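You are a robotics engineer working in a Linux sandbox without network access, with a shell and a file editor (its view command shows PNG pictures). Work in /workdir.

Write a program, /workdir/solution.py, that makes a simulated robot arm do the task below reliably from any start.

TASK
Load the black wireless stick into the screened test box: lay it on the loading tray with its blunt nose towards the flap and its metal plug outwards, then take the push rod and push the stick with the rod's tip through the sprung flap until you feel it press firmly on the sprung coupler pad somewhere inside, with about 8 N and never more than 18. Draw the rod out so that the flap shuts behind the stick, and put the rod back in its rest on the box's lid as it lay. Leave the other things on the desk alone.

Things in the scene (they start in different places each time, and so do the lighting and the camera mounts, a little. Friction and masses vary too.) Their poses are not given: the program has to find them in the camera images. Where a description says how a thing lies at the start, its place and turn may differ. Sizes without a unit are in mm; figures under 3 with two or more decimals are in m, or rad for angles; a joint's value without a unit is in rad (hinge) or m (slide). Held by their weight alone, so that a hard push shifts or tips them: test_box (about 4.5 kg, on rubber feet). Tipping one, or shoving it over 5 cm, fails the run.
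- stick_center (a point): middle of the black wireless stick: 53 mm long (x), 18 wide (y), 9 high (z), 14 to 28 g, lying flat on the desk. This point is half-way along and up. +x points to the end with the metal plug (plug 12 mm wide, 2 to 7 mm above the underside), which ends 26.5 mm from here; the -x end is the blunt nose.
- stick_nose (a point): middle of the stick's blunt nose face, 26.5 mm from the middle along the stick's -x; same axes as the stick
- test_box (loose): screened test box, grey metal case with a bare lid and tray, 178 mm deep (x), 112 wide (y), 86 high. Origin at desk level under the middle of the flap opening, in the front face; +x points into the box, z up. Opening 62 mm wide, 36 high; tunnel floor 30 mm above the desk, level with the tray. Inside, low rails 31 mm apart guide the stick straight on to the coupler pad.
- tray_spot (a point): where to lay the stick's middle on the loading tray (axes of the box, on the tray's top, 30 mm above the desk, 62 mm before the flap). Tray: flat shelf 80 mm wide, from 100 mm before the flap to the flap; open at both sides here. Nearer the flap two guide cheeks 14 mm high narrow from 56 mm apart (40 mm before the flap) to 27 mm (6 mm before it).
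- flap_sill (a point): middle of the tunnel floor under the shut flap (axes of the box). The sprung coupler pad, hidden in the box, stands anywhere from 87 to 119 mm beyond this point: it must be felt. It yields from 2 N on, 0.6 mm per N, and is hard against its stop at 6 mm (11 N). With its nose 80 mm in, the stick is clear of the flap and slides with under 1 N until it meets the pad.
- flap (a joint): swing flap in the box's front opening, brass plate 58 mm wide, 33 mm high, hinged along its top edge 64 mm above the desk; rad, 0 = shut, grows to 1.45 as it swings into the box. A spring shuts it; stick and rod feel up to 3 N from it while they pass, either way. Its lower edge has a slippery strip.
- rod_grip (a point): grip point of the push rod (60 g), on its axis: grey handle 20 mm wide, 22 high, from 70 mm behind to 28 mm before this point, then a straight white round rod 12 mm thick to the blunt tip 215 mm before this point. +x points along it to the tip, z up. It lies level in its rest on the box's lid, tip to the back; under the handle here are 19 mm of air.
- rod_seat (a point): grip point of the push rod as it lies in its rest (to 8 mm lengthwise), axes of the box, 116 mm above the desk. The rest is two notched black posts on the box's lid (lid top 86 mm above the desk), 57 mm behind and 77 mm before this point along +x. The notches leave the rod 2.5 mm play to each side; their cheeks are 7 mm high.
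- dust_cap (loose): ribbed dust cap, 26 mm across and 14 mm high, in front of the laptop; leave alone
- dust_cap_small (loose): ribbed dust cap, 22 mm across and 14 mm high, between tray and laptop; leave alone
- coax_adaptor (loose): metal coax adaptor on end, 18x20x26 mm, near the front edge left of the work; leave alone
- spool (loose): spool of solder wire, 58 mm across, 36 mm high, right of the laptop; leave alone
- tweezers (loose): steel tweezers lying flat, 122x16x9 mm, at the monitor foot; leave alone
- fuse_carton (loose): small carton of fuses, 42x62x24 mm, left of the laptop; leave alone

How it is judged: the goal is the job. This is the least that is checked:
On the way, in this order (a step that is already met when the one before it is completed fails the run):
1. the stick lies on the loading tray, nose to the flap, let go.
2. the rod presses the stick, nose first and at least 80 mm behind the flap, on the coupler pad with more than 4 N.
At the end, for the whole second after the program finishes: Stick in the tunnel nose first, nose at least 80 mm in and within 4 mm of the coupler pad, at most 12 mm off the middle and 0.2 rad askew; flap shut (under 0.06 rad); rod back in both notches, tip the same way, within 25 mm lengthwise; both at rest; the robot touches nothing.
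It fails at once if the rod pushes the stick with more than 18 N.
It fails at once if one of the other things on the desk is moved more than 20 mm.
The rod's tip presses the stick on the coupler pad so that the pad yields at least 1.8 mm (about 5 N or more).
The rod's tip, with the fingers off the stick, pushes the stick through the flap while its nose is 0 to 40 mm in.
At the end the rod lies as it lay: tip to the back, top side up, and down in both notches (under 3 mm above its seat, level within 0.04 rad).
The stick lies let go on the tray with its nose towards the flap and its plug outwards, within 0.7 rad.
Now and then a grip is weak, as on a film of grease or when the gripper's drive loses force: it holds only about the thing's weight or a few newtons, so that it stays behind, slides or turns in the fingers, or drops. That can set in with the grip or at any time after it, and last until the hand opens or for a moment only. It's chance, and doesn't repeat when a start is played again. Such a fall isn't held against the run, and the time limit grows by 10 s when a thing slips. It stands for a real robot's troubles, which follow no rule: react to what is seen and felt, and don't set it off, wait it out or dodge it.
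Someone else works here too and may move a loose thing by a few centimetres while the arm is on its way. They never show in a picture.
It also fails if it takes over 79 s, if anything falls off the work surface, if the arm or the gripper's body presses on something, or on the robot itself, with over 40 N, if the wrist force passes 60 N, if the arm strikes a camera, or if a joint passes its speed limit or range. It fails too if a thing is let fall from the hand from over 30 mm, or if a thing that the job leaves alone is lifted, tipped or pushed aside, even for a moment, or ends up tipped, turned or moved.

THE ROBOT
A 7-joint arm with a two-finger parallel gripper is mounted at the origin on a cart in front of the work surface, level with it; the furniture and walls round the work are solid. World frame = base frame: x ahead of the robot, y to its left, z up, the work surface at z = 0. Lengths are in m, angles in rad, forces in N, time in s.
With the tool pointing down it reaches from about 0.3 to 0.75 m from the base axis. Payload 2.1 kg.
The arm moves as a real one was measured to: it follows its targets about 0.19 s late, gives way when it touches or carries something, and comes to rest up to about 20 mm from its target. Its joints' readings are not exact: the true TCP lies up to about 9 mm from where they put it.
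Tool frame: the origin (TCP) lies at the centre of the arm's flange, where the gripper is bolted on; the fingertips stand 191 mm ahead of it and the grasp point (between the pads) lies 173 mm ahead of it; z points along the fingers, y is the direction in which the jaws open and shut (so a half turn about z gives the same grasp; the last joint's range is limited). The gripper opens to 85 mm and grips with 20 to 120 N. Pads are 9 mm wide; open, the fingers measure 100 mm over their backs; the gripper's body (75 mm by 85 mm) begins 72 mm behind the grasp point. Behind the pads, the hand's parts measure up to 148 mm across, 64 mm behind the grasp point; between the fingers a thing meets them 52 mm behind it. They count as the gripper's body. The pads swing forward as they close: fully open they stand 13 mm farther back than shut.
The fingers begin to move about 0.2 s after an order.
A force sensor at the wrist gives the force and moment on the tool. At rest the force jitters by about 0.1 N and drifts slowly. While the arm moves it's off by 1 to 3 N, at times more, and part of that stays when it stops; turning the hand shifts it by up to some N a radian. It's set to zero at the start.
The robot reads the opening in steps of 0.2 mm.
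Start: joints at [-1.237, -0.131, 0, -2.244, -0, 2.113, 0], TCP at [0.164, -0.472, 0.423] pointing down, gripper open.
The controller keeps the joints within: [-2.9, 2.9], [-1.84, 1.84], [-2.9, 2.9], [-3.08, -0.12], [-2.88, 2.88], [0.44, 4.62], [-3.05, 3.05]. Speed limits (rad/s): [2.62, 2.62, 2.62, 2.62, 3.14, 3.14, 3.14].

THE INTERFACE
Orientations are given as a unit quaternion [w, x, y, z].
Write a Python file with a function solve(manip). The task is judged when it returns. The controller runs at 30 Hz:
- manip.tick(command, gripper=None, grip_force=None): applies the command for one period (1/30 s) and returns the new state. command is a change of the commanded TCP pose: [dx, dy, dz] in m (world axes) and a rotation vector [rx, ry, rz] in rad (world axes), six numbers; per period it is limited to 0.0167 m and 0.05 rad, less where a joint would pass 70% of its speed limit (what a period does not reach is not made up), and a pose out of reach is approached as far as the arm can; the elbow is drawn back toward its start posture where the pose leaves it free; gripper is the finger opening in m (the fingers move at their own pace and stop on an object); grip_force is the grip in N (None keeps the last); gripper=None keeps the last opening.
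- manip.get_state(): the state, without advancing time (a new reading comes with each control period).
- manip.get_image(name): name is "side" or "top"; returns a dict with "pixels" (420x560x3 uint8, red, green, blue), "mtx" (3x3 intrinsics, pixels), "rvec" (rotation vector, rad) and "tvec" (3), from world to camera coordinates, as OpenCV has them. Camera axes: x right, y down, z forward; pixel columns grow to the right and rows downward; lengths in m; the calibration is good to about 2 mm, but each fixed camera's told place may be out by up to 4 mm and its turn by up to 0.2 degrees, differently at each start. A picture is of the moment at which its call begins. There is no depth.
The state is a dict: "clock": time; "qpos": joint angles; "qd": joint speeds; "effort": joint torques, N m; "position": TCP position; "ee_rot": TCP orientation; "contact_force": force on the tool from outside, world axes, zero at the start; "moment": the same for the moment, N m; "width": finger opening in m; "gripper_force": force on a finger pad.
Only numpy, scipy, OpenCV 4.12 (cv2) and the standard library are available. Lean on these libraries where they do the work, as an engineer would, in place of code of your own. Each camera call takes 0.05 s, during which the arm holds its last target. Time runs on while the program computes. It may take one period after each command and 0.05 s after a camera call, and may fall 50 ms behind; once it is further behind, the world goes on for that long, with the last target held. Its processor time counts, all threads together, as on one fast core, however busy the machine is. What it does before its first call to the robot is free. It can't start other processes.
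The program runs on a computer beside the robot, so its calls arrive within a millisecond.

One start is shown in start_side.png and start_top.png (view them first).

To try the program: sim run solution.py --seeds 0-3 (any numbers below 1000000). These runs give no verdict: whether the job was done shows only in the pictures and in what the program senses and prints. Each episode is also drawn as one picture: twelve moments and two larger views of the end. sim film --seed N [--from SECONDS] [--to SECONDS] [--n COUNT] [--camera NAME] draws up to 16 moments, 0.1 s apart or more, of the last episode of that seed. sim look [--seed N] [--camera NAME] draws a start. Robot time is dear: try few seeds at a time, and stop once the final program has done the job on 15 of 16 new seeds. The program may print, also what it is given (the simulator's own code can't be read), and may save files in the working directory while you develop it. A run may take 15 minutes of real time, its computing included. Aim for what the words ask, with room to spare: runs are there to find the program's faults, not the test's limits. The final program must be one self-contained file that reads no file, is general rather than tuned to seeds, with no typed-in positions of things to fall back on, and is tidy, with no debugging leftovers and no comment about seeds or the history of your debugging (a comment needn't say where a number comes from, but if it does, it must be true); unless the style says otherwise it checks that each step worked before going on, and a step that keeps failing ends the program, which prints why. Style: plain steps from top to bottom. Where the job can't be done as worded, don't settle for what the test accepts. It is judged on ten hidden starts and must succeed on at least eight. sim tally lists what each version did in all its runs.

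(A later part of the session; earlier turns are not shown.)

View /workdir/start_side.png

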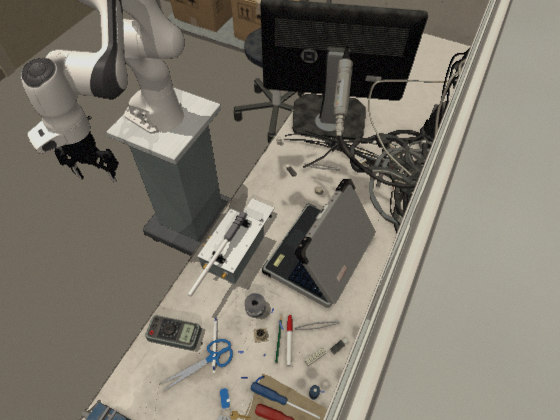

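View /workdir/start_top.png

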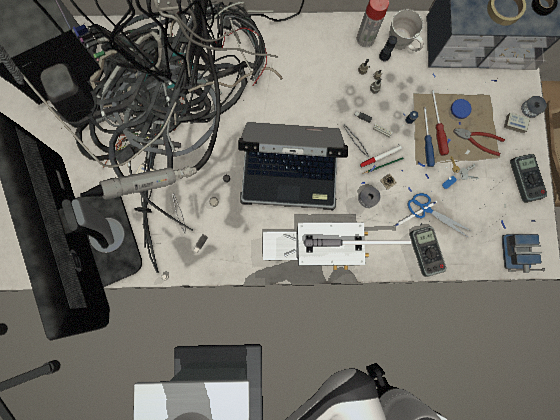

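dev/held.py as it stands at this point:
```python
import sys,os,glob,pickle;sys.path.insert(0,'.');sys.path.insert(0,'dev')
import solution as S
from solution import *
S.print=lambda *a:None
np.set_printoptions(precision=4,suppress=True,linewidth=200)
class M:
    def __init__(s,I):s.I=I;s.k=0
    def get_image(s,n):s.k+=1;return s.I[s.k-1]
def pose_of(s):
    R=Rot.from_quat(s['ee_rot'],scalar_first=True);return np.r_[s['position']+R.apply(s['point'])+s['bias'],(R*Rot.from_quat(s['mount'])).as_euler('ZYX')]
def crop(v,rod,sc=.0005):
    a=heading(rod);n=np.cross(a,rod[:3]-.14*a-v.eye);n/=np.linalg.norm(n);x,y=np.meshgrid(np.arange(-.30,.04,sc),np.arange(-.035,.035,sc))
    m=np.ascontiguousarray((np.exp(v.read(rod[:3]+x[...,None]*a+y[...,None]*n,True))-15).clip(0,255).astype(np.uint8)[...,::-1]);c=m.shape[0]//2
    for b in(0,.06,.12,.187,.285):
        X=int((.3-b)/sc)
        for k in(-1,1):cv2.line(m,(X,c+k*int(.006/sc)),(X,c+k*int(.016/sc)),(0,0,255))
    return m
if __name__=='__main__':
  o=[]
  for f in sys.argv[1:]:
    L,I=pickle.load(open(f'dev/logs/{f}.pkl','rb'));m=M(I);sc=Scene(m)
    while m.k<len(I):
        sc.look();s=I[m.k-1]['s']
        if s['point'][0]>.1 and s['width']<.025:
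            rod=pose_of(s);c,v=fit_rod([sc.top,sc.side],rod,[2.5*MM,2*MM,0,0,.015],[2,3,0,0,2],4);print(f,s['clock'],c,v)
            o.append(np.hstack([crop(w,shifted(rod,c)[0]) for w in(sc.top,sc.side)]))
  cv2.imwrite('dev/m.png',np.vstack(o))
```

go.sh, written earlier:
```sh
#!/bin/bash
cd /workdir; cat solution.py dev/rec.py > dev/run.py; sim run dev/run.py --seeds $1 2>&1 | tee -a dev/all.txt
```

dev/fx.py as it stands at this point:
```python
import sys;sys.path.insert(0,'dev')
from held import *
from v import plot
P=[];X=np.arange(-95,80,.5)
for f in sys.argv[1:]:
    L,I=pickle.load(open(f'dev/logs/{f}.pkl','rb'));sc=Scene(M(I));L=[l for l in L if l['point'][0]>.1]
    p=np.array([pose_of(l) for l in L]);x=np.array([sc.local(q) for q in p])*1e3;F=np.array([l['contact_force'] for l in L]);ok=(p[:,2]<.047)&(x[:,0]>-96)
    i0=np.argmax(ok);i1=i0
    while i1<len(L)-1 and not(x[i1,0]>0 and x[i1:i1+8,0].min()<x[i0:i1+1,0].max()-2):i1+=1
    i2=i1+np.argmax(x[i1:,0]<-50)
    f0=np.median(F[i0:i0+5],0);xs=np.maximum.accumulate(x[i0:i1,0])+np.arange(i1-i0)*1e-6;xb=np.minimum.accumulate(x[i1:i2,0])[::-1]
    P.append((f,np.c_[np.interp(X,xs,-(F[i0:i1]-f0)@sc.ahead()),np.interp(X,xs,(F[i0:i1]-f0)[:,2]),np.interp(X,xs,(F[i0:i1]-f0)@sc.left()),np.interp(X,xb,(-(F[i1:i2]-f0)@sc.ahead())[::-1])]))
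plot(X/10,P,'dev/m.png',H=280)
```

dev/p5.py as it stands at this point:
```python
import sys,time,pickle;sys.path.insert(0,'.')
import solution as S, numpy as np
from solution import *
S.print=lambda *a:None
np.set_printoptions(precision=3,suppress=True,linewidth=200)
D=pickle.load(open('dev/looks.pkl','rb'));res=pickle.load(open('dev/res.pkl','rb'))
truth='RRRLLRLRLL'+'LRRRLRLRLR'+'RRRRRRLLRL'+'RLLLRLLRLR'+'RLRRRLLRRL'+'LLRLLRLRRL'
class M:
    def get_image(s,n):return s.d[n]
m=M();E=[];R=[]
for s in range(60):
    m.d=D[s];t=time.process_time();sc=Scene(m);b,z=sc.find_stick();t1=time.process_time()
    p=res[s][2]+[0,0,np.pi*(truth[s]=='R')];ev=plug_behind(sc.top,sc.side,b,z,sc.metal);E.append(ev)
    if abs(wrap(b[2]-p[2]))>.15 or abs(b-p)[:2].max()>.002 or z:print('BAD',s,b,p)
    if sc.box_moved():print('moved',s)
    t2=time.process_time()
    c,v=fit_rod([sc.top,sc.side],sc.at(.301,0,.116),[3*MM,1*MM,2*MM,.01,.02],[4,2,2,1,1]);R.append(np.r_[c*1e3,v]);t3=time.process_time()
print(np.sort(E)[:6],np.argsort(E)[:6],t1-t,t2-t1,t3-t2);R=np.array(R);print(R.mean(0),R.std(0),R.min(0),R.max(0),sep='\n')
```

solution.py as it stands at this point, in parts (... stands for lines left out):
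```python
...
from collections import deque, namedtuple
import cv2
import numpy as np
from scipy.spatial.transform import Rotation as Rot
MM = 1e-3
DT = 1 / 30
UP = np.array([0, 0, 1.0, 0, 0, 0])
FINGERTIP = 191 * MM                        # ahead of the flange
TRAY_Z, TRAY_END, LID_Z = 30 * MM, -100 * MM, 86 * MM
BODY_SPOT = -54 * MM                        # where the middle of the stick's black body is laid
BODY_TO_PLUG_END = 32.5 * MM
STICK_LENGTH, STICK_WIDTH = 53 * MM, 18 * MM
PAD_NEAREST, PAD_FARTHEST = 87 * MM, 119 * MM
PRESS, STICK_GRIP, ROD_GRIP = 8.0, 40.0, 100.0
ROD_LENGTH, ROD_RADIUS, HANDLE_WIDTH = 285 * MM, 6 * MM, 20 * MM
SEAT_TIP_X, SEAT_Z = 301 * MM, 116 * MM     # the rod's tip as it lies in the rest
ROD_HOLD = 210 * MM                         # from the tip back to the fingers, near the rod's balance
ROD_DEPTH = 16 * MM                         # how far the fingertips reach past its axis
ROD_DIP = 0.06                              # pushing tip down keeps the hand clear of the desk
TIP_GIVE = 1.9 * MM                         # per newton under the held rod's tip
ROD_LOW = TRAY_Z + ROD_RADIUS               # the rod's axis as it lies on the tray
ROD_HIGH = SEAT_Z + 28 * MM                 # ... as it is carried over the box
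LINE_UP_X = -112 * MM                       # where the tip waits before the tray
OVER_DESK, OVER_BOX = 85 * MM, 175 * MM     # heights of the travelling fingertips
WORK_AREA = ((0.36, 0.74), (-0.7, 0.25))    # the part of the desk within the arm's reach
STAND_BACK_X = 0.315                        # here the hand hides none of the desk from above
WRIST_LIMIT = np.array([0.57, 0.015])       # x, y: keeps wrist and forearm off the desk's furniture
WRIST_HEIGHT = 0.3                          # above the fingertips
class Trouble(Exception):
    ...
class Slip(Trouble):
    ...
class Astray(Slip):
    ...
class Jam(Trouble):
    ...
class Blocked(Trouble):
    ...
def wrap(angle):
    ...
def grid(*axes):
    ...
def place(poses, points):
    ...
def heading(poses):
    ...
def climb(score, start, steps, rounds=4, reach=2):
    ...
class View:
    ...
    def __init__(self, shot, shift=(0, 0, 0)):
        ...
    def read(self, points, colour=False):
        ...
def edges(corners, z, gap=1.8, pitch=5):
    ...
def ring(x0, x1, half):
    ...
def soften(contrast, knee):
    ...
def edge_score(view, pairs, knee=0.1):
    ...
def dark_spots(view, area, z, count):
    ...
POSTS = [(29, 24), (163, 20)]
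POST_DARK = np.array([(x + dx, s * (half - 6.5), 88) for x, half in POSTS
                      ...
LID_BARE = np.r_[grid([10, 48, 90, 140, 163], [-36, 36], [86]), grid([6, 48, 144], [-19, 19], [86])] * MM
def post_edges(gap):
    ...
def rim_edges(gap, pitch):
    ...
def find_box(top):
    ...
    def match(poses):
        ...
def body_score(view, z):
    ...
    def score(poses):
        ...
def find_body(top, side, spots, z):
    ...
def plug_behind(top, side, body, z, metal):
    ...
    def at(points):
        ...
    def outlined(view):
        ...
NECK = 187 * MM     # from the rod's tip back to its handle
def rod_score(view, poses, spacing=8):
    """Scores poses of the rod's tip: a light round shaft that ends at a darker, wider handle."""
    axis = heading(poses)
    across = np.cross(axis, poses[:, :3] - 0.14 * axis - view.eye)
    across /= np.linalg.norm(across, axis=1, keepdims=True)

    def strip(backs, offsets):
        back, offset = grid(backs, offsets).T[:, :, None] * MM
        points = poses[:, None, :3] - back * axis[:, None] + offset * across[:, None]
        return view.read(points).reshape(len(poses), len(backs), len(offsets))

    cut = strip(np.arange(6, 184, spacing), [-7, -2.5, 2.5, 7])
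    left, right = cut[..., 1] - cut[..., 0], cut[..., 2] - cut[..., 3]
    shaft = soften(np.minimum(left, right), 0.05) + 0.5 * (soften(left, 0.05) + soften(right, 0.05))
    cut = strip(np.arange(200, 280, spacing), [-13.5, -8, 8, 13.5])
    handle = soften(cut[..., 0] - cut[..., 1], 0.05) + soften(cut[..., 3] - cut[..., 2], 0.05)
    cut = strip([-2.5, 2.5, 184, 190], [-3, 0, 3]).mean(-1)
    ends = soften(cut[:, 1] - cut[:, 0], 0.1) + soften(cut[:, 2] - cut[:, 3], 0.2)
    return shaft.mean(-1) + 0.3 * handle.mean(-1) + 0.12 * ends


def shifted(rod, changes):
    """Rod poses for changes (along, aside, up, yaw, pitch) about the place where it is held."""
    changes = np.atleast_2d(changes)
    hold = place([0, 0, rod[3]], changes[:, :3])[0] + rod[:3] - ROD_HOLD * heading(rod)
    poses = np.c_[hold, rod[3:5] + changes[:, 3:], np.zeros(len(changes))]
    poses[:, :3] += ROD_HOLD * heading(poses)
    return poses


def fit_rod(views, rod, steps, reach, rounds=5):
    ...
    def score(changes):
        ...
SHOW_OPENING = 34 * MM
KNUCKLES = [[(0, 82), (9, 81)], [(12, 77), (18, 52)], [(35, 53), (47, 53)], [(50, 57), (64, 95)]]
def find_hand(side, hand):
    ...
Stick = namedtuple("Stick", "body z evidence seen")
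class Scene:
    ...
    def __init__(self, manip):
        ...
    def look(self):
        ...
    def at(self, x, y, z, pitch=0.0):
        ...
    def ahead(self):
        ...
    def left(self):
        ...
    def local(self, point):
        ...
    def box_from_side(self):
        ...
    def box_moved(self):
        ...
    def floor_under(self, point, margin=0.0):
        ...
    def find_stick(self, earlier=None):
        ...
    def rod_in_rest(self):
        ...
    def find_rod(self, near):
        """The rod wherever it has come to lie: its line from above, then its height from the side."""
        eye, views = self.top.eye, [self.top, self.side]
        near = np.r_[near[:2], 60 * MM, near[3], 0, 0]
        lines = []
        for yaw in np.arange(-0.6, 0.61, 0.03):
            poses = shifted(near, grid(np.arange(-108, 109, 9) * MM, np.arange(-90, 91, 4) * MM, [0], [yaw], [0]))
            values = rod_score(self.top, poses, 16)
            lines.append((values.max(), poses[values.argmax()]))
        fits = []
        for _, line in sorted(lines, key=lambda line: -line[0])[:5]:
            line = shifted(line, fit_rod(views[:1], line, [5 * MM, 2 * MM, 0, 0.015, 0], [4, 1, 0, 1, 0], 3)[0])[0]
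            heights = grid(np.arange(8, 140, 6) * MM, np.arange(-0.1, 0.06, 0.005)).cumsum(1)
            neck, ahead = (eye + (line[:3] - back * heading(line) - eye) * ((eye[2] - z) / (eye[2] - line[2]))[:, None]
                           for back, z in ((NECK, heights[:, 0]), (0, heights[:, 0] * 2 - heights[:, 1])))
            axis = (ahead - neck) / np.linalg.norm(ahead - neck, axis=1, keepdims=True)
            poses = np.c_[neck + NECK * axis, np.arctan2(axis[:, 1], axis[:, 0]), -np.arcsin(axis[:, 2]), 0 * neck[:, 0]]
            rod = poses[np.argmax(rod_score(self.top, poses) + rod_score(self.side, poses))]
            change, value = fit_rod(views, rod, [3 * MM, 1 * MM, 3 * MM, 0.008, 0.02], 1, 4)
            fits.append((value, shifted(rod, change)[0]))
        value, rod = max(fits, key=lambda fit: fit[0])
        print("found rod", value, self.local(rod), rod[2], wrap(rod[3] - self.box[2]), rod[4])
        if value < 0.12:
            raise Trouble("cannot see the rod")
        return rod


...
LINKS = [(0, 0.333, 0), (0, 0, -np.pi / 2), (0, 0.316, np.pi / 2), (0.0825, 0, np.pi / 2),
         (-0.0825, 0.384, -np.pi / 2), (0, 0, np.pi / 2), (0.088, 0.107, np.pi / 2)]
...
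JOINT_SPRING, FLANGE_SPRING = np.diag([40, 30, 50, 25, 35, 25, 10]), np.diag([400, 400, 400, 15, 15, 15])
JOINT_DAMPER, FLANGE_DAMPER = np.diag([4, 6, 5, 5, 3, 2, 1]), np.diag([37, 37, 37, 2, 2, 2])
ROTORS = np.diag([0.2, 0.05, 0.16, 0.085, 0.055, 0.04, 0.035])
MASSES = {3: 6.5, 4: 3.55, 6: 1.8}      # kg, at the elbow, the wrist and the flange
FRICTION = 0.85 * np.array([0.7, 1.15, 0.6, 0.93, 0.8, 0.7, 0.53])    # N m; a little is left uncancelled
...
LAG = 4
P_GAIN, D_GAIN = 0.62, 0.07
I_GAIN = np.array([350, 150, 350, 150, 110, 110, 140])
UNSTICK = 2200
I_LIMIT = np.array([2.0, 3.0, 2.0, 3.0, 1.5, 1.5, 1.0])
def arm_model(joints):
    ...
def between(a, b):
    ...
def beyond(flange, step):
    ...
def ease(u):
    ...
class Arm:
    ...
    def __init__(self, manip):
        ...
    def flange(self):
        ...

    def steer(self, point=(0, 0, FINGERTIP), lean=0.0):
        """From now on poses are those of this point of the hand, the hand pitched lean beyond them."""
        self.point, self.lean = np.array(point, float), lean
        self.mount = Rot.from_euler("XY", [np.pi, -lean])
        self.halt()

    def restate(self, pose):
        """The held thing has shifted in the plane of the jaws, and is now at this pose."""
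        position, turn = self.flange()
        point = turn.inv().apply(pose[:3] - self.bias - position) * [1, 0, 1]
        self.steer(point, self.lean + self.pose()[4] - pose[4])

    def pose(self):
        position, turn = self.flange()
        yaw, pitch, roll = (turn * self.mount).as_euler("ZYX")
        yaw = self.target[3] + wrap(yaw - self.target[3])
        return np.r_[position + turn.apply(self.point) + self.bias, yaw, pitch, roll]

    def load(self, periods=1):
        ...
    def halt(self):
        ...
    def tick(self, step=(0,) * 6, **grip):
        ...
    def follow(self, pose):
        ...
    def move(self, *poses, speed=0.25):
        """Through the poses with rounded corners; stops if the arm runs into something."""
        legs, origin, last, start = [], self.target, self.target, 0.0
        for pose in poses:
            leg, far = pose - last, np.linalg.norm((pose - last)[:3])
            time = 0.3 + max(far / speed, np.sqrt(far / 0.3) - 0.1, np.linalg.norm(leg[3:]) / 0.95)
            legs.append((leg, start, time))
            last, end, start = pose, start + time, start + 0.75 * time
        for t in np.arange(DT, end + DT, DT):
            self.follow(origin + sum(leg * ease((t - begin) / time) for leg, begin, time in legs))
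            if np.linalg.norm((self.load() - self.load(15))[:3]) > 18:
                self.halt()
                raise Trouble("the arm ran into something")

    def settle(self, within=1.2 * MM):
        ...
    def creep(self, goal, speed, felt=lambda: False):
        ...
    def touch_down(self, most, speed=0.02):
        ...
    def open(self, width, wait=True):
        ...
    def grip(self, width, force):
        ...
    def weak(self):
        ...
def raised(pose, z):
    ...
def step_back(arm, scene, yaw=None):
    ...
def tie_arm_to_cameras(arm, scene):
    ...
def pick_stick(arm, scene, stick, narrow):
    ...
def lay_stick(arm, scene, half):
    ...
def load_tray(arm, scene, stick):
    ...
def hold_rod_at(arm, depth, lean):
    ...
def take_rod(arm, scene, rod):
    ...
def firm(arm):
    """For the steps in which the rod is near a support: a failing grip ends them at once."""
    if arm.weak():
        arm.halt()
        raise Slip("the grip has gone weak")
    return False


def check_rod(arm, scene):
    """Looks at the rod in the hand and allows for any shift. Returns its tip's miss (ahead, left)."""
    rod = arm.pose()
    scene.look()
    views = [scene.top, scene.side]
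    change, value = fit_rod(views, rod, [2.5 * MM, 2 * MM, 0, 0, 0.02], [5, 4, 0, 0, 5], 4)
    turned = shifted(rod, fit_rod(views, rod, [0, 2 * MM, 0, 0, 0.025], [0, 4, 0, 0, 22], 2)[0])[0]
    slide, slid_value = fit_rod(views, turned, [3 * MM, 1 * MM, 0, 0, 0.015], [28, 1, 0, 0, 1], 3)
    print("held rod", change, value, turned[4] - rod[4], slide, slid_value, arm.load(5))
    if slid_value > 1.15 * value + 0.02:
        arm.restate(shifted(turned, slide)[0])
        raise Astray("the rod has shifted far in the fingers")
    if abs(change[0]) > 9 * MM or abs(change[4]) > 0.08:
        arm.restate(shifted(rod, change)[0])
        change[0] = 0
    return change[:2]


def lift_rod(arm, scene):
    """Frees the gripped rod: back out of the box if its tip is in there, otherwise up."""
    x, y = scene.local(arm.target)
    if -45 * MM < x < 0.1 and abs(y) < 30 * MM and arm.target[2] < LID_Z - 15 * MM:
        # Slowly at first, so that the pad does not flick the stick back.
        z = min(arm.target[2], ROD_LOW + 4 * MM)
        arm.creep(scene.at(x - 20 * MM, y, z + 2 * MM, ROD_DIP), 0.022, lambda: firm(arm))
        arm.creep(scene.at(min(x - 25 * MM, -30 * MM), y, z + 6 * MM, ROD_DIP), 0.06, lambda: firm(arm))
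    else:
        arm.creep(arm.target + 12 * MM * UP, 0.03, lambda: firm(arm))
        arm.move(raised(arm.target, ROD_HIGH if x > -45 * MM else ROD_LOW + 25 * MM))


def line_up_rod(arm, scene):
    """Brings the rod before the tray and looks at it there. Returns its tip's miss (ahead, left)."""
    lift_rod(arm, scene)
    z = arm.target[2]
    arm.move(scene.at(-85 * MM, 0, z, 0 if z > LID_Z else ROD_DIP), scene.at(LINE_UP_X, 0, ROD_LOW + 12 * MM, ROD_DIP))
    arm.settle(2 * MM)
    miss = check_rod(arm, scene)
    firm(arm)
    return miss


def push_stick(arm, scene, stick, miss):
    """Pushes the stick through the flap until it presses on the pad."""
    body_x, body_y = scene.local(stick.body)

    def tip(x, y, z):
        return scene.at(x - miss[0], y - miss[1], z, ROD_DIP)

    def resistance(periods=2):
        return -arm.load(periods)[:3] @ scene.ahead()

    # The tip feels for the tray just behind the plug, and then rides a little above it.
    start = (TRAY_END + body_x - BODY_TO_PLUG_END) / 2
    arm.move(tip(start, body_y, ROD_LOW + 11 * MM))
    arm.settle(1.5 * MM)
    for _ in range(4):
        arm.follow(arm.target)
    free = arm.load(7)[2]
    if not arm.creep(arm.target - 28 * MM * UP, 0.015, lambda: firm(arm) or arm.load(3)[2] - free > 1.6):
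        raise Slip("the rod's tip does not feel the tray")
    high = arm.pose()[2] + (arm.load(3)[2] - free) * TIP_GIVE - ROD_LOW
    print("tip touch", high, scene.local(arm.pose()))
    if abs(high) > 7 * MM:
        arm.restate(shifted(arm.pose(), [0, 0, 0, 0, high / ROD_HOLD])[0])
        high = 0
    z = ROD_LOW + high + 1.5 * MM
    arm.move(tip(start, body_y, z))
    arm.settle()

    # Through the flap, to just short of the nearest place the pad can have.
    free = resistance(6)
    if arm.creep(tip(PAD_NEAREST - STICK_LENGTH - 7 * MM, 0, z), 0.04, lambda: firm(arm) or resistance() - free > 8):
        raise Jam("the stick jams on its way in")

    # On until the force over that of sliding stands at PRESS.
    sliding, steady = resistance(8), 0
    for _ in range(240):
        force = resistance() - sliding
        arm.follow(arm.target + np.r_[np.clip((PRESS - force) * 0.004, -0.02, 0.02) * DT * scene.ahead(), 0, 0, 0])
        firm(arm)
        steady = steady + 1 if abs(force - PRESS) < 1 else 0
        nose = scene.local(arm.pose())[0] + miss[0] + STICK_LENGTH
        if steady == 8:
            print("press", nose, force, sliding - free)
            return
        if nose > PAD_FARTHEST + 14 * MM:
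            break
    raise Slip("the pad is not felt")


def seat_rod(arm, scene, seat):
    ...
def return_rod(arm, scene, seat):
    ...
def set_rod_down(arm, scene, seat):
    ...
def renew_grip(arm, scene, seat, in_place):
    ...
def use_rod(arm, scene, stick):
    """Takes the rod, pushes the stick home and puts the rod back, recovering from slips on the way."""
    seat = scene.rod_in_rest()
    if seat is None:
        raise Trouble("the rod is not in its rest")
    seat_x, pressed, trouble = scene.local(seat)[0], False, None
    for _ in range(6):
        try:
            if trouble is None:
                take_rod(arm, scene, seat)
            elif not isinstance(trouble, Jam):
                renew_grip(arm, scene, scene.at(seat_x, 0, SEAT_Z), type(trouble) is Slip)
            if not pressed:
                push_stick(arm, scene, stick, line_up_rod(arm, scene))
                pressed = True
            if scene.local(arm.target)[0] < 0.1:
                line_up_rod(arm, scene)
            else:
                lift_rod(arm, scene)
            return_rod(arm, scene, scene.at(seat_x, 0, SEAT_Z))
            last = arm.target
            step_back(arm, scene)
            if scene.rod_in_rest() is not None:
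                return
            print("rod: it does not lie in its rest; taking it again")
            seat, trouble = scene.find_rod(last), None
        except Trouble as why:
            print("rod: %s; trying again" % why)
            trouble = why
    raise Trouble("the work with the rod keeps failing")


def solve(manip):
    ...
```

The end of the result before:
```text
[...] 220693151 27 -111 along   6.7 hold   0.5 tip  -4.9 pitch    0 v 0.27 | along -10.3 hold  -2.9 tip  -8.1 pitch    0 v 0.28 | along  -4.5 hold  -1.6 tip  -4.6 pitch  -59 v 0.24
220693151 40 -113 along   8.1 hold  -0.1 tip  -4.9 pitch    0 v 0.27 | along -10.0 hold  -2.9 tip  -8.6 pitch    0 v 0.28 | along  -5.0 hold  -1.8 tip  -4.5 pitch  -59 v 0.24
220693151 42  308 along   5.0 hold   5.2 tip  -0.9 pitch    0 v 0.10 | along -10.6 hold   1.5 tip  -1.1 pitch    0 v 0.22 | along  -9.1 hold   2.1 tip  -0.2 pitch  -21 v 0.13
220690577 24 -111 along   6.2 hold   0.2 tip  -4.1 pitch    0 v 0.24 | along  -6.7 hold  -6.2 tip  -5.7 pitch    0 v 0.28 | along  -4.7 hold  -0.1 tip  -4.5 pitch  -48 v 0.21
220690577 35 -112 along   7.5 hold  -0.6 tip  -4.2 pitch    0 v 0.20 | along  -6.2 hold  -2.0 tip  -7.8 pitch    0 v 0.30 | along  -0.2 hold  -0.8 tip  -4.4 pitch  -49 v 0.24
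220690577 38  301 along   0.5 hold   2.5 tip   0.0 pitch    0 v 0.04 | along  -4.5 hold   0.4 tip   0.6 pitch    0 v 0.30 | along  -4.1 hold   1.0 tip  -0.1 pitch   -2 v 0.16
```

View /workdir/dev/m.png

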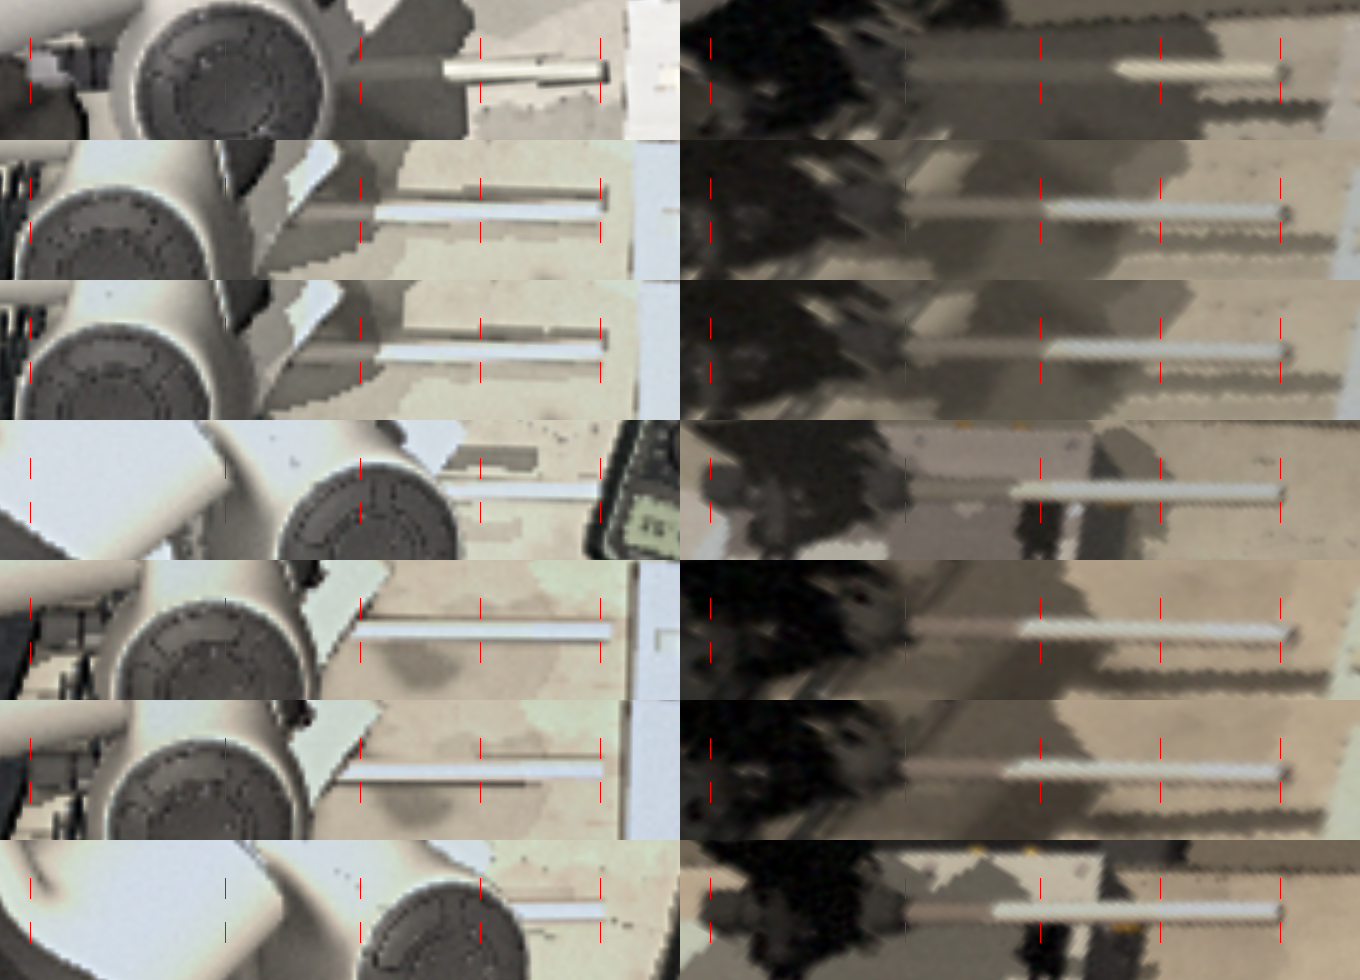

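```bash
cd /workdir; python3 - <<'E'
s=open('solution.py').read()
def rep(a,b):
    global s
    assert a in s,a
    s=s.replace(a,b)
def cut(a,b,new):
    global s
    i=s.index(a);j=s.index(b,i) if b else len(s)
    s=s[:i]+new+s[j:]
rep('''keepdims=True)

    def strip''','''keepdims=True)
    crest = poses[:, :3] + ROD_RADIUS * np.cross(axis, across)

    def strip''')
rep("points = poses[:, None, :3] - back","points = crest[:, None] - back")
cut("    cut = strip([-2.5","def shifted",'''    cut = strip([-2.5, 2.5, NECK / MM - 3, NECK / MM + 3], [-3, 0, 3]).mean(-1)
    ends = np.tanh((cut[:, [1, 2]] - cut[:, [0, 3]]) / 0.2)
    return shaft.mean(-1) + 0.3 * handle.mean(-1) + 0.02 * (ends.sum(-1) + ends.min(-1))


''')
cut("    change, value = fit_rod(views, rod, [2.5","def lift_rod",'''    change, value = fit_rod(views, rod, [3 * MM, 1.5 * MM, 0, 0.012, 0.025], [3, 2, 0, 2, 3], 4)
    turned = shifted(rod, fit_rod(views, rod, [0, 2 * MM, 0, 0.015, 0.025], [0, 1, 0, 2, 22], 2)[0])[0]
    slide, slid_value = fit_rod(views, turned, [3 * MM, 1 * MM, 0, 0, 0.015], [28, 1, 0, 0, 1], 3)
    print("held rod", change, value, turned[4] - rod[4], slide, slid_value)
    if slid_value > value + 0.025:
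        arm.restate(shifted(turned, slide)[0])
        raise Astray("the rod has shifted far in the fingers")
    if abs(change[0]) > 7 * MM or abs(change[4]) > 0.08:
        arm.restate(shifted(rod, change)[0])
        change[0] = 0
    return change[0], change[1] + change[3] * ROD_HOLD


''')
rep("seat_x, pressed, trouble = scene.local(seat)[0], False, None","seat_x, pressed, trouble = min(scene.local(seat)[0], SEAT_TIP_X + 3 * MM), False, None")
open('solution.py','w').write(s)
E
cat > dev/h3.py <<'E'
import sys;sys.path.insert(0,'dev')
from held import *
class A:
    def pose(s):return s.p
    def restate(s,p):s.r=p
for f in sys.argv[1:]:
    L,I=pickle.load(open(f'dev/logs/{f}.pkl','rb'));m=M(I);sc=Scene(m);look=sc.look;sc.look=lambda:0
    while m.k<len(I):
        look();s=I[m.k-1]['s']
        if s['point'][0]>.1 and s['width']<.025:
            rod=pose_of(s);out=[]
            for d,pt in((0,0),(-.012,0),(-.025,0),(-.06,0),(.016,0),(0,.2),(-.04,-.3)):
                a=A();a.p=shifted(rod,[d,0,0,0,pt])[0];a.r=a.p;R=[];S.print=lambda *x:R.append(x)
                try:check_rod(a,sc)
                except Astray:pass
                r=R[0];e=a.r-rod
                if not out:out.append('c %s v %.2f wide %+.3f |'%((r[1]*1e3).round(1),r[2],r[5]-r[2]))
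                else:out.append('%+.3f (%3.0f %4.0f)'%(r[5]-r[2],e[:3]@heading(rod)*1e3,e[4]*1e3))
            print(f,'%4.0f'%(sc.local(rod)[0]*1e3),*out)
E
python3 dev/h3.py 219640624 220693151 220690577; sed -i 's/b,z=sc.find_stick()/b,z=sc.find_stick()[:2]/' dev/p5.py;  python3 dev/p5.py
```

```text
219640624 -112 c [  2.6   0.4   0.  -25.5 -46.9] v 0.21 wide -0.000 | +0.028 (  2  -41) +0.063 (  2  -27) +0.042 (  2  -36) +0.040 (  2  -34) +0.100 (  2  -44) +0.167 (  2  -27)
220693151 -111 c [ -3.   -1.1   0.  -19.5 -50. ] v 0.23 wide -0.001 | -0.001 ( -3  -50) +0.033 (  3  -84) +0.094 ( -4  -44) +0.002 ( 25  -72) +0.138 ( -4  -44) +0.142 (  2  -81)
220693151 -113 c [ -3.   -1.5   0.  -16.5 -50. ] v 0.24 wide -0.000 | -0.000 ( -3  -50) +0.029 (  2  -74) +0.106 ( -3  -53) +0.008 ( 16    0) +0.134 ( -3  -51) +0.154 (  2  -76)
220693151  308 c [  5.6   4.3   0.  -31.5 -12.5] v 0.12 wide +0.008 | +0.005 (-12    0) +0.023 (-25    0) +0.002 (-50  -12) +0.010 ( 16    0) +0.035 ( 46  -24) +0.080 ( 14  -24)
220690577 -111 c [  0.    0.2   0.  -22.5 -71.9] v 0.23 wide -0.011 | +0.013 ( -1  -38) +0.031 ( 21  -50) +0.069 ( 21  -55) -0.009 (  7  -75) +0.114 ( 21  -53) +0.161 (  7  -67)
220690577 -112 c [  4.1  -1.3   0.  -15.  -53.1] v 0.24 wide -0.000 | +0.026 (  3  -51) +0.025 (-25    0) +0.049 (  3  -56) -0.006 (  6  -59) +0.139 (  3  -49) +0.157 (  4  -55)
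220690577  301 c [ -2.3   3.6   0.  -18.  -15.6] v 0.15 wide -0.008 | -0.017 ( -2  -16) +0.035 ( 39   11) +0.052 ( -2  -19) +0.021 (  7    9) +0.068 ( -2  -19) +0.129 ( 39   14)
[0.126 0.14  0.244 0.373 0.382 0.386] [44  2 15 45 48 30] 0.5135451849999981 0.11207292799999635 0.2972890560000039
[ 0.641  0.165  2.381  0.51  -5.979  0.35 ]
[ 5.287  0.549  1.76   5.599 13.586  0.034]
[ -8.438  -1.125  -1.875 -11.25  -38.75    0.298]
[12.562  1.75   5.875 13.125 27.5    0.435]
```

```bash
cd /workdir; python3 - <<'E'
s=open('solution.py').read()
def rep(a,b):
    global s
    assert a in s,a
    s=s.replace(a,b)
def cut(a,b,new):
    global s
    i=s.index(a);j=s.index(b,i) if b else len(s)
    s=s[:i]+new+s[j:]
rep("    crest = poses[:, :3] + ROD_RADIUS * np.cross(axis, across)\n","    # The camera sees the shaft's near side, and its lit band lies a little above the axis.\n    crest = poses[:, :3] + ROD_RADIUS * np.cross(axis, across) + [0, 0, 2.5 * MM]\n")
cut("def check_rod(","def lift_rod",'''def check_rod(arm, scene):
    """Looks at the rod in the hand. Returns its tip's miss to the left, and its turn in the fingers."""
    scene.look()
    views, rod = [scene.top, scene.side], arm.pose()
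    change, value = fit_rod(views, rod, [0, 1.5 * MM, 0, 0.012, 0.025], [0, 2, 0, 2, 3], 4)
    wide, wide_value = fit_rod(views, rod, [0, 1.5 * MM, 0, 0.012, 0.025], [0, 2, 0, 2, 22], 4)
    print("held rod", change, value, wide[4], wide_value, fit_rod(views[:1], rod, [0, 1.5 * MM, 0, 0.012, 0], [0, 3, 0, 3, 0], 4))
    if wide_value > value + 0.015:
        change = wide
    return change[1] + change[3] * ROD_HOLD, change[4]


''')
rep("    def restate(self, pose):",'''    def restate(self, turn):
        """The held rod has pitched by this much in the fingers."""
        pose = shifted(self.pose(), [0, 0, 0, 0, turn])[0]
XX''')
cut("XX","    def pose(self)",'''        position, flange = self.flange()
        self.steer(flange.inv().apply(pose[:3] - self.bias - position) * [1, 0, 1], self.lean - turn)

''')
rep('''    miss = check_rod(arm, scene)
    firm(arm)
    return miss
''','''    miss, turn = check_rod(arm, scene)
    if abs(turn) > 0.14:
        arm.restate(turn)
        raise Astray("the rod has swung in the fingers")
    firm(arm)
    return miss, turn
''')
rep("Returns its tip's miss (ahead, left).\"\"\"\n    lift_rod","Returns what check_rod sees.\"\"\"\n    lift_rod")
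cut("def push_stick(","    def resistance",'''def push_stick(arm, scene, plug, miss, turn):
    """Pushes the stick, whose plug ends at (x, y) of the box, until it presses on the pad."""
    def tip(x, y, z):
        return scene.at(x, y - miss, z, ROD_DIP)

''')
rep('''    start = (TRAY_END + body_x - BODY_TO_PLUG_END) / 2
    arm.move(tip(start, body_y, ROD_LOW + 11 * MM))
''','''    start = (TRAY_END + min(plug[0], -50 * MM)) / 2
    above = ROD_LOW + 9 * MM + max(turn, 0) * ROD_HOLD
    arm.move(raised(arm.target, above), tip(start, plug[1], above))
''')
rep("    if not arm.creep(arm.target - 28 * MM * UP, 0.015,","    lowest = tip(start, plug[1], ROD_LOW - 13 * MM + min(turn, 0) * ROD_HOLD)\n    if not arm.creep(lowest, 0.015,")
rep("arm.restate(shifted(arm.pose(), [0, 0, 0, 0, high / ROD_HOLD])[0])","arm.restate(high / ROD_HOLD)")
rep("tip(start, body_y, z)","tip(start, plug[1], z)")
rep("[0] + miss[0] + STICK_LENGTH","[0] + STICK_LENGTH")
rep('''    try:
        check_rod(arm, scene)
    except Astray as why:
        print("rod: %s; allowing for it" % why)
''','''    turn = check_rod(arm, scene)[1]
    if abs(turn) > 0.06:
        arm.restate(turn)
''')
rep("push_stick(arm, scene, stick, line_up_rod(arm, scene))","push_stick(arm, scene, plug, *line_up_rod(arm, scene))")
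rep("    for _ in range(6):\n        try:\n            if trouble is None","    plug = scene.local(stick.body) - [BODY_TO_PLUG_END, 0]\n    for _ in range(6):\n        try:\n            if trouble is None")
rep('''            trouble = why
''','''            trouble = why
            if arm.target[2] < ROD_LOW + 10 * MM:
                plug[0] = max(plug[0], scene.local(arm.target)[0] - 20 * MM)
''')
rep("        legs, origin, last, start = [], self.target, self.target, 0.0\n        for pose in poses:\n","        legs, origin, last, start, end = [], self.target, self.target, 0.0, 0.0\n        for pose in poses:\n            if np.allclose(pose, last):\n                continue\n")
open('solution.py','w').write(s)
E
python3 dev/p5.py; dev/go.sh 6-9
```

```text
[0.126 0.14  0.244 0.373 0.382 0.386] [44  2 15 45 48 30] 0.5265093949999979 0.110629172000003 0.2860510309999995
[ 0.719  0.212  0.081  0.198 -4.167  0.35 ]
[ 5.297  0.512  1.72   5.232 13.526  0.034]
[ -8.438  -0.688  -4.5   -11.875 -37.5     0.298]
[12.562  1.75   3.375 10.625 26.25   0.434]
seed 6: ran (50.67 s, 0.23 s of it while the program computed)
  peaks (forces smoothed over 0.04 s; joint_speed as a share of its limit): {'wrist_N': 10.78, 'joint_speed': 0.48}
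  printed:
    0.0 box [ 0.5336 -0.3147 -1.5541] [-0.0045 -0.003   0.    ]
    0.0 stick [ 0.4755 -0.1321  2.09  ] 0.0 0.5979275 0.5057771 [-0.1835 -0.0551] -2.63909265358979
    2.7 box check [-0.0004  0.      0.0075] 0.15259112 [0.1489]
    4.7 hand 0.82938886 [-0.0032  0.003   0.    ]
    4.7 bias [-0.0032  0.003  -0.0043]
    6.6 hover 0.42852288 0.26605573 [ 0.4755 -0.1321  0.     -1.0516  0.     -0.    ]
    8.7 desk True [ 0.     -0.0003 -0.0011 -0.0004 -0.0018 -0.0008]
    9.8 grip 0.0151 41.143173229065724 [ 0.0857 -0.0967 -0.1473 -0.0075 -0.0004 -0.0003]
    14.0 box check [0.     0.     0.0037] 0.15838154 [0.1574]
    15.8 laid [ 0.0004 -0.0002  0.0024 -0.0012  0.0012 -0.0021] [-0.0538  0.0004]
    20.8 box [ 0.5336 -0.3147 -1.5541]
    20.8 stick [ 0.5337 -0.2621  1.5925] 0.03 0.6198805 -0.13033026 [-0.0526  0.001 ] -3.1365926535897906
    20.8 residual 0.0005508953936178562
    20.8 in rest [0.0019 0.0007 0.     0.0084 0.    ] 0.28281918 [0.0001 0.0012]
    22.6 box check [-0.0004  0.0004  0.0075] 0.14949158 [0.1464]
    24.0 at rod [ 0.9449 -0.5685 -0.0763 -0.0327 -0.0509 -0.005 ] 0.0
    24.6 grip 0.01661 98.8778225806891 [-1.2446 -0.2142  1.521   0.0028  0.2976  0.0727]
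    24.6 held [-0.0001  0.     -0.0002 -0.0004  0.0002  0.0003]
    28.1 held rod [ 0.     -0.0026  0.     -0.0105  0.0156] 0.2412642 0.015625000000000003 0.2412642 (array([ 0.    , -0.0026,  0.    , -0.0045,  0.    ]), np.float32(0.18109174))
    30.7 tip touch -0.004042551515846975 [-0.0929  0.0063]
    37.5 press 0.12200029262489831 7.695355459113255 2.7678171223697254
    41.6 held rod [ 0.     -0.0028  0.     -0.0075  0.0125] 0.22419065 0.0125 0.22419065 (array([ 0.    , -0.0004,  0.    , -0.021 ,  0.    ]), np.float32(0.19102615))
    44.3 held rod [ 0.      0.0032  0.     -0.009  -0.0312] 0.17617892 -0.03125 0.17617892 (array([ 0.    , -0.0013,  0.    ,  0.024 ,  0.    ]), np.float32(0.07702166))
    44.3 box check [-0.0004 -0.0004  0.0075] 0.14281972 [0.1404]
    46.4 seat [-0.0003 -0.0001 -0.0003  0.     -0.     -0.0006] [-0.9737  0.5851  2.7742  0.2031  0.2988  0.012 ]
    49.2 box [ 0.5336 -0.3147 -1.5536]
    49.2 in rest [0.0024 0.0009 0.     0.0066 0.    ] 0.27127314 [0.0005 0.0014]
    49.2 done
    /workdir/dev/logs/220960114.pkl
seed 7: ran (46.35 s, 0.18 s of it while the program computed)
  peaks (forces smoothed over 0.04 s; joint_speed as a share of its limit): {'wrist_N': 10.73, 'joint_speed': 0.49}
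  printed:
    0.0 box [ 0.4973 -0.3782 -1.5786] [0.003  0.0011 0.    ]
    0.0 stick [ 0.529  -0.1733  0.3675] 0.0 0.61623895 -0.61499226 [-0.2052  0.0301] 1.9460926535897958
    2.5 box check [0. 0. 0.] 0.18486102 [0.1849]
    4.5 hand 0.61502814 [-0.0002  0.004   0.    ]
    4.5 bias [-0.0002  0.004  -0.0044]
    7.4 hover 0.5767621 0.41970384 [ 0.529  -0.1733  0.     -2.7741  0.     -0.    ]
    9.4 desk True [-0.0002 -0.0001 -0.0005  0.0009 -0.0005  0.0002]
    10.7 grip 0.015251 41.27285929156642 [-0.2346  0.2662 -0.3037  0.0143  0.0051 -0.0082]
    13.3 box check [ 0.     -0.0011  0.    ] 0.17811066 [0.1757]
    15.0 laid [ 0.0004 -0.0007  0.0018 -0.0009 -0.0014  0.0023] [-0.0533  0.0005]
    17.6 box [ 0.4973 -0.3782 -1.5786]
    17.6 stick [ 0.4973 -0.3207  1.53  ] 0.03 0.6008867 -0.22781312 [-0.0575 -0.0004] 3.1085926535897963
    17.6 residual -0.000861561013677396
    17.6 in rest [ 0.0056  0.0005  0.     -0.0066  0.    ] 0.40256247 [0.0009 0.    ]
    19.2 box check [0.     0.0009 0.0037] 0.12794843 [0.1336]
    20.6 at rod [ 0.3036 -0.6991  0.457  -0.0308 -0.0222 -0.0058] 0.0
    21.2 grip 0.01661 98.94616010573372 [-0.3203  0.0669  1.2063  0.1032  0.0849  0.0619]
    21.2 held [ 0.0001  0.0001 -0.0001  0.0002 -0.0004  0.    ]
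    24.7 held rod [ 0.     -0.0009  0.     -0.033   0.0969] 0.24954149 0.10312500000000001 0.24921307 (array([ 0.    , -0.0028,  0.    , -0.024 ,  0.    ]), np.float32(0.2456906))
    27.0 tip touch 0.019566822535384554 [-0.0957  0.008 ]
    32.7 press 0.09934786128234652 7.961653470897456 2.368063957520301
    36.5 held rod [ 0.     -0.0023  0.     -0.0285  0.0188] 0.26882607 0.018750000000000003 0.26882607 (array([ 0.    , -0.0023,  0.    , -0.027 ,  0.    ]), np.float32(0.2713175))
    39.2 held rod [ 0.      0.0043  0.     -0.0315  0.0188] 0.20720722 0.018750000000000003 0.20720722 (array([ 0.    ,  0.0058,  0.    , -0.0405,  0.    ]), np.float32(0.13904127))
    39.2 box check [0. 0. 0.] 0.14233851 [0.1423]
    42.3 seat [-0.0005  0.0002  0.0037 -0.0002  0.0006 -0.001 ] [-0.8638  1.0202  3.7932  0.1341  0.1714 -0.0324]
    44.9 box [ 0.4973 -0.378  -1.5778]
    44.9 in rest [ 0.0034  0.0014  0.     -0.0197  0.    ] 0.40102 [0.0028 0.0001]
    44.9 done
    /workdir/dev/logs/220960924.pkl
seed 8: ran (23.5 s, 0.13 s of it while the program computed)
  peaks (forces smoothed over 0.04 s; joint_speed as a share of its limit): {'wrist_N': 9.41, 'joint_speed': 0.42}; upsets: ['stick was moved 16 mm at 2.2 s']
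  printed:
    0.0 box [ 0.5059 -0.2519 -1.4588] [-0.0026  0.0056  0.    ]
    0.0 stick [ 0.4808 -0.055   0.48  ] 0.0 0.5382886 0.5725062 [-0.1985 -0.003 ] 1.9388426535897958
    2.7 box check [0.     0.0004 0.0037] 0.15431324 [0.1537]
    4.7 hand 0.4552503 [-0.0043  0.0025  0.    ]
    4.7 bias [-0.0043  0.0025 -0.0039]
    7.4 hover 0.4698469 -0.2845412 [ 0.4808 -0.055   0.      0.48    0.     -0.    ]
    7.4 stick: the stick has been moved; looking again
    9.8 box [ 0.5059 -0.2519 -1.4588]
    9.8 stick [ 0.49   -0.0416  0.4625] 0.0 0.5450362 0.6187801 [-0.2108  0.0077] 1.9213426535897957
    11.4 hover 0.48916203 0.4204435 [ 0.49   -0.0416  0.      0.4625  0.     -0.    ]
    13.5 desk True [-0.0003  0.0002 -0.0006 -0.0001  0.0007  0.0001]
    14.6 grip 0.015251 41.1525270819584 [-0.0164 -0.4041 -0.4828 -0.0113 -0.0002 -0.0067]
    18.1 box check [ 0.0004  0.0007 -0.0037] 0.16143383 [0.1602]
    19.5 laid [ 0.0002 -0.0003  0.0057  0.0006 -0.0006  0.0015] [-0.0537  0.0002]
    22.0 box [ 0.5058 -0.2519 -1.4596]
    22.0 stick [ 0.4993 -0.1995  1.6775] 0.03 0.55189323 -0.06517066 [-0.0528 -0.0006] 3.1370926535897965
    22.0 residual -0.0009127661679689857
    22.0 in rest [ 0.015   0.0001  0.     -0.0028  0.    ] 0.2661345 [ 0.0003 -0.0001]
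    22.0 stopped: the rod is not in its rest
    /workdir/dev/logs/220920220.pkl
seed 9: ran (54.99 s, 0.19 s of it while the program computed)
  peaks (forces smoothed over 0.04 s; joint_speed as a share of its limit): {'wrist_N': 11.39, 'joint_speed': 0.55}; upsets: ['stick was moved 22 mm at 5.9 s']
  printed:
    0.0 box [ 0.5303 -0.3345 -1.4611] [0.0062 0.0013 0.    ]
    0.0 stick [0.4791 0.0064 2.3675] 0.0 0.48840144 0.643201 [-0.3444 -0.0135] -2.454592653589791
    2.6 box check [-0.0004 -0.0007  0.0075] 0.1320845 [0.1287]
    4.7 hand 0.5735135 [0.0012 0.0048 0.    ]
    4.7 bias [ 0.0012  0.0048 -0.0044]
    7.0 hover 0.20692745 -0.23391621 [ 0.4791  0.0064  0.     -0.7741  0.     -0.    ]
    7.0 stick: the stick has been moved; looking again
    9.5 box [ 0.5303 -0.3345 -1.4611]
    9.5 stick [ 0.4605 -0.0045  2.355 ] 0.0 0.5366094 0.60411215 [-0.3356 -0.0332] -2.4670926535897904
    11.1 hover 0.17075488 0.10343799 [ 0.4605 -0.0045  0.     -0.7866  0.     -0.    ]
    13.2 desk True [-0.0002  0.0001 -0.0015 -0.0008  0.     -0.0008]
    14.2 grip 0.015251 41.0987710574409 [ 0.1435 -0.0498 -0.1628 -0.0076 -0.0046 -0.0074]
    18.2 box check [-0.0004  0.0004  0.0075] 0.14656217 [0.1439]
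    19.8 laid [-0.0005 -0.0003  0.0024 -0.0011  0.0002  0.    ] [-0.0537 -0.0005]
    24.9 box [ 0.5303 -0.3345 -1.4616]
    24.9 stick [ 0.5237 -0.2797  1.66  ] 0.03 0.6009249 -0.21392484 [-0.0552 -0.0005] 3.121592653589796
    24.9 residual -9.480727758752645e-06
    24.9 in rest [ 0.0066 -0.0001  0.      0.0047  0.    ] 0.34642 [-0.0004  0.0002]
    26.6 box check [-0.0004 -0.0004  0.0075] 0.124332316 [0.1202]
    28.0 at rod [-0.5417 -0.6369 -0.0762 -0.0063 -0.0274  0.0006] 0.0
    28.6 grip 0.01661 98.97762404027162 [-1.4878  0.226   1.8963  0.061   0.5432  0.1582]
    28.6 held [-0.0003 -0.0002 -0.0002 -0.0005 -0.0002  0.0002]
    32.1 held rod [ 0.     -0.0024  0.     -0.0015 -0.0406] 0.20587762 -0.040625 0.20587762 (array([ 0.    , -0.0002,  0.    , -0.012 ,  0.    ]), np.float32(0.17868318))
    34.3 tip touch -0.00445296810205649 [-0.0942  0.0026]
    40.7 press 0.11361696176209471 7.97577797756413 3.1645173817001617
    44.6 held rod [ 0.     -0.0026  0.     -0.0015 -0.0438] 0.18715286 -0.043750000000000004 0.18715286 (array([ 0.    , -0.0004,  0.    , -0.012 ,  0.    ]), np.float32(0.18739137))
    47.4 held rod [ 0.      0.0041  0.     -0.009   0.0031] 0.16078731 0.003125 0.16078731 (array([ 0.    ,  0.0058,  0.    , -0.0225,  0.    ]), np.float32(0.06696355))
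    47.4 box check [-0.0004 -0.0004  0.0075] 0.12381798 [0.1195]
    50.7 seat [-0.0005 -0.0001 -0.0002  0.0001  0.0002 -0.001 ] [-1.0637  0.5299  4.7244  0.1887  0.2649  0.0277]
    53.5 box [ 0.5303 -0.3345 -1.4608]
    53.5 in rest [ 0.003   0.0018  0.     -0.0009  0.    ] 0.32276723 [0.0018 0.0017]
    53.5 done
    /workdir/dev/logs/220975733.pkl
seed 6 drawn, picture: /workdir/pics/film_20_6.png
seed 7 drawn, picture: /workdir/pics/film_20_7.png
seed 8 drawn, picture: /workdir/pics/film_20_8.png
seed 9 drawn, picture: /workdir/pics/film_20_9.png
4 run
```

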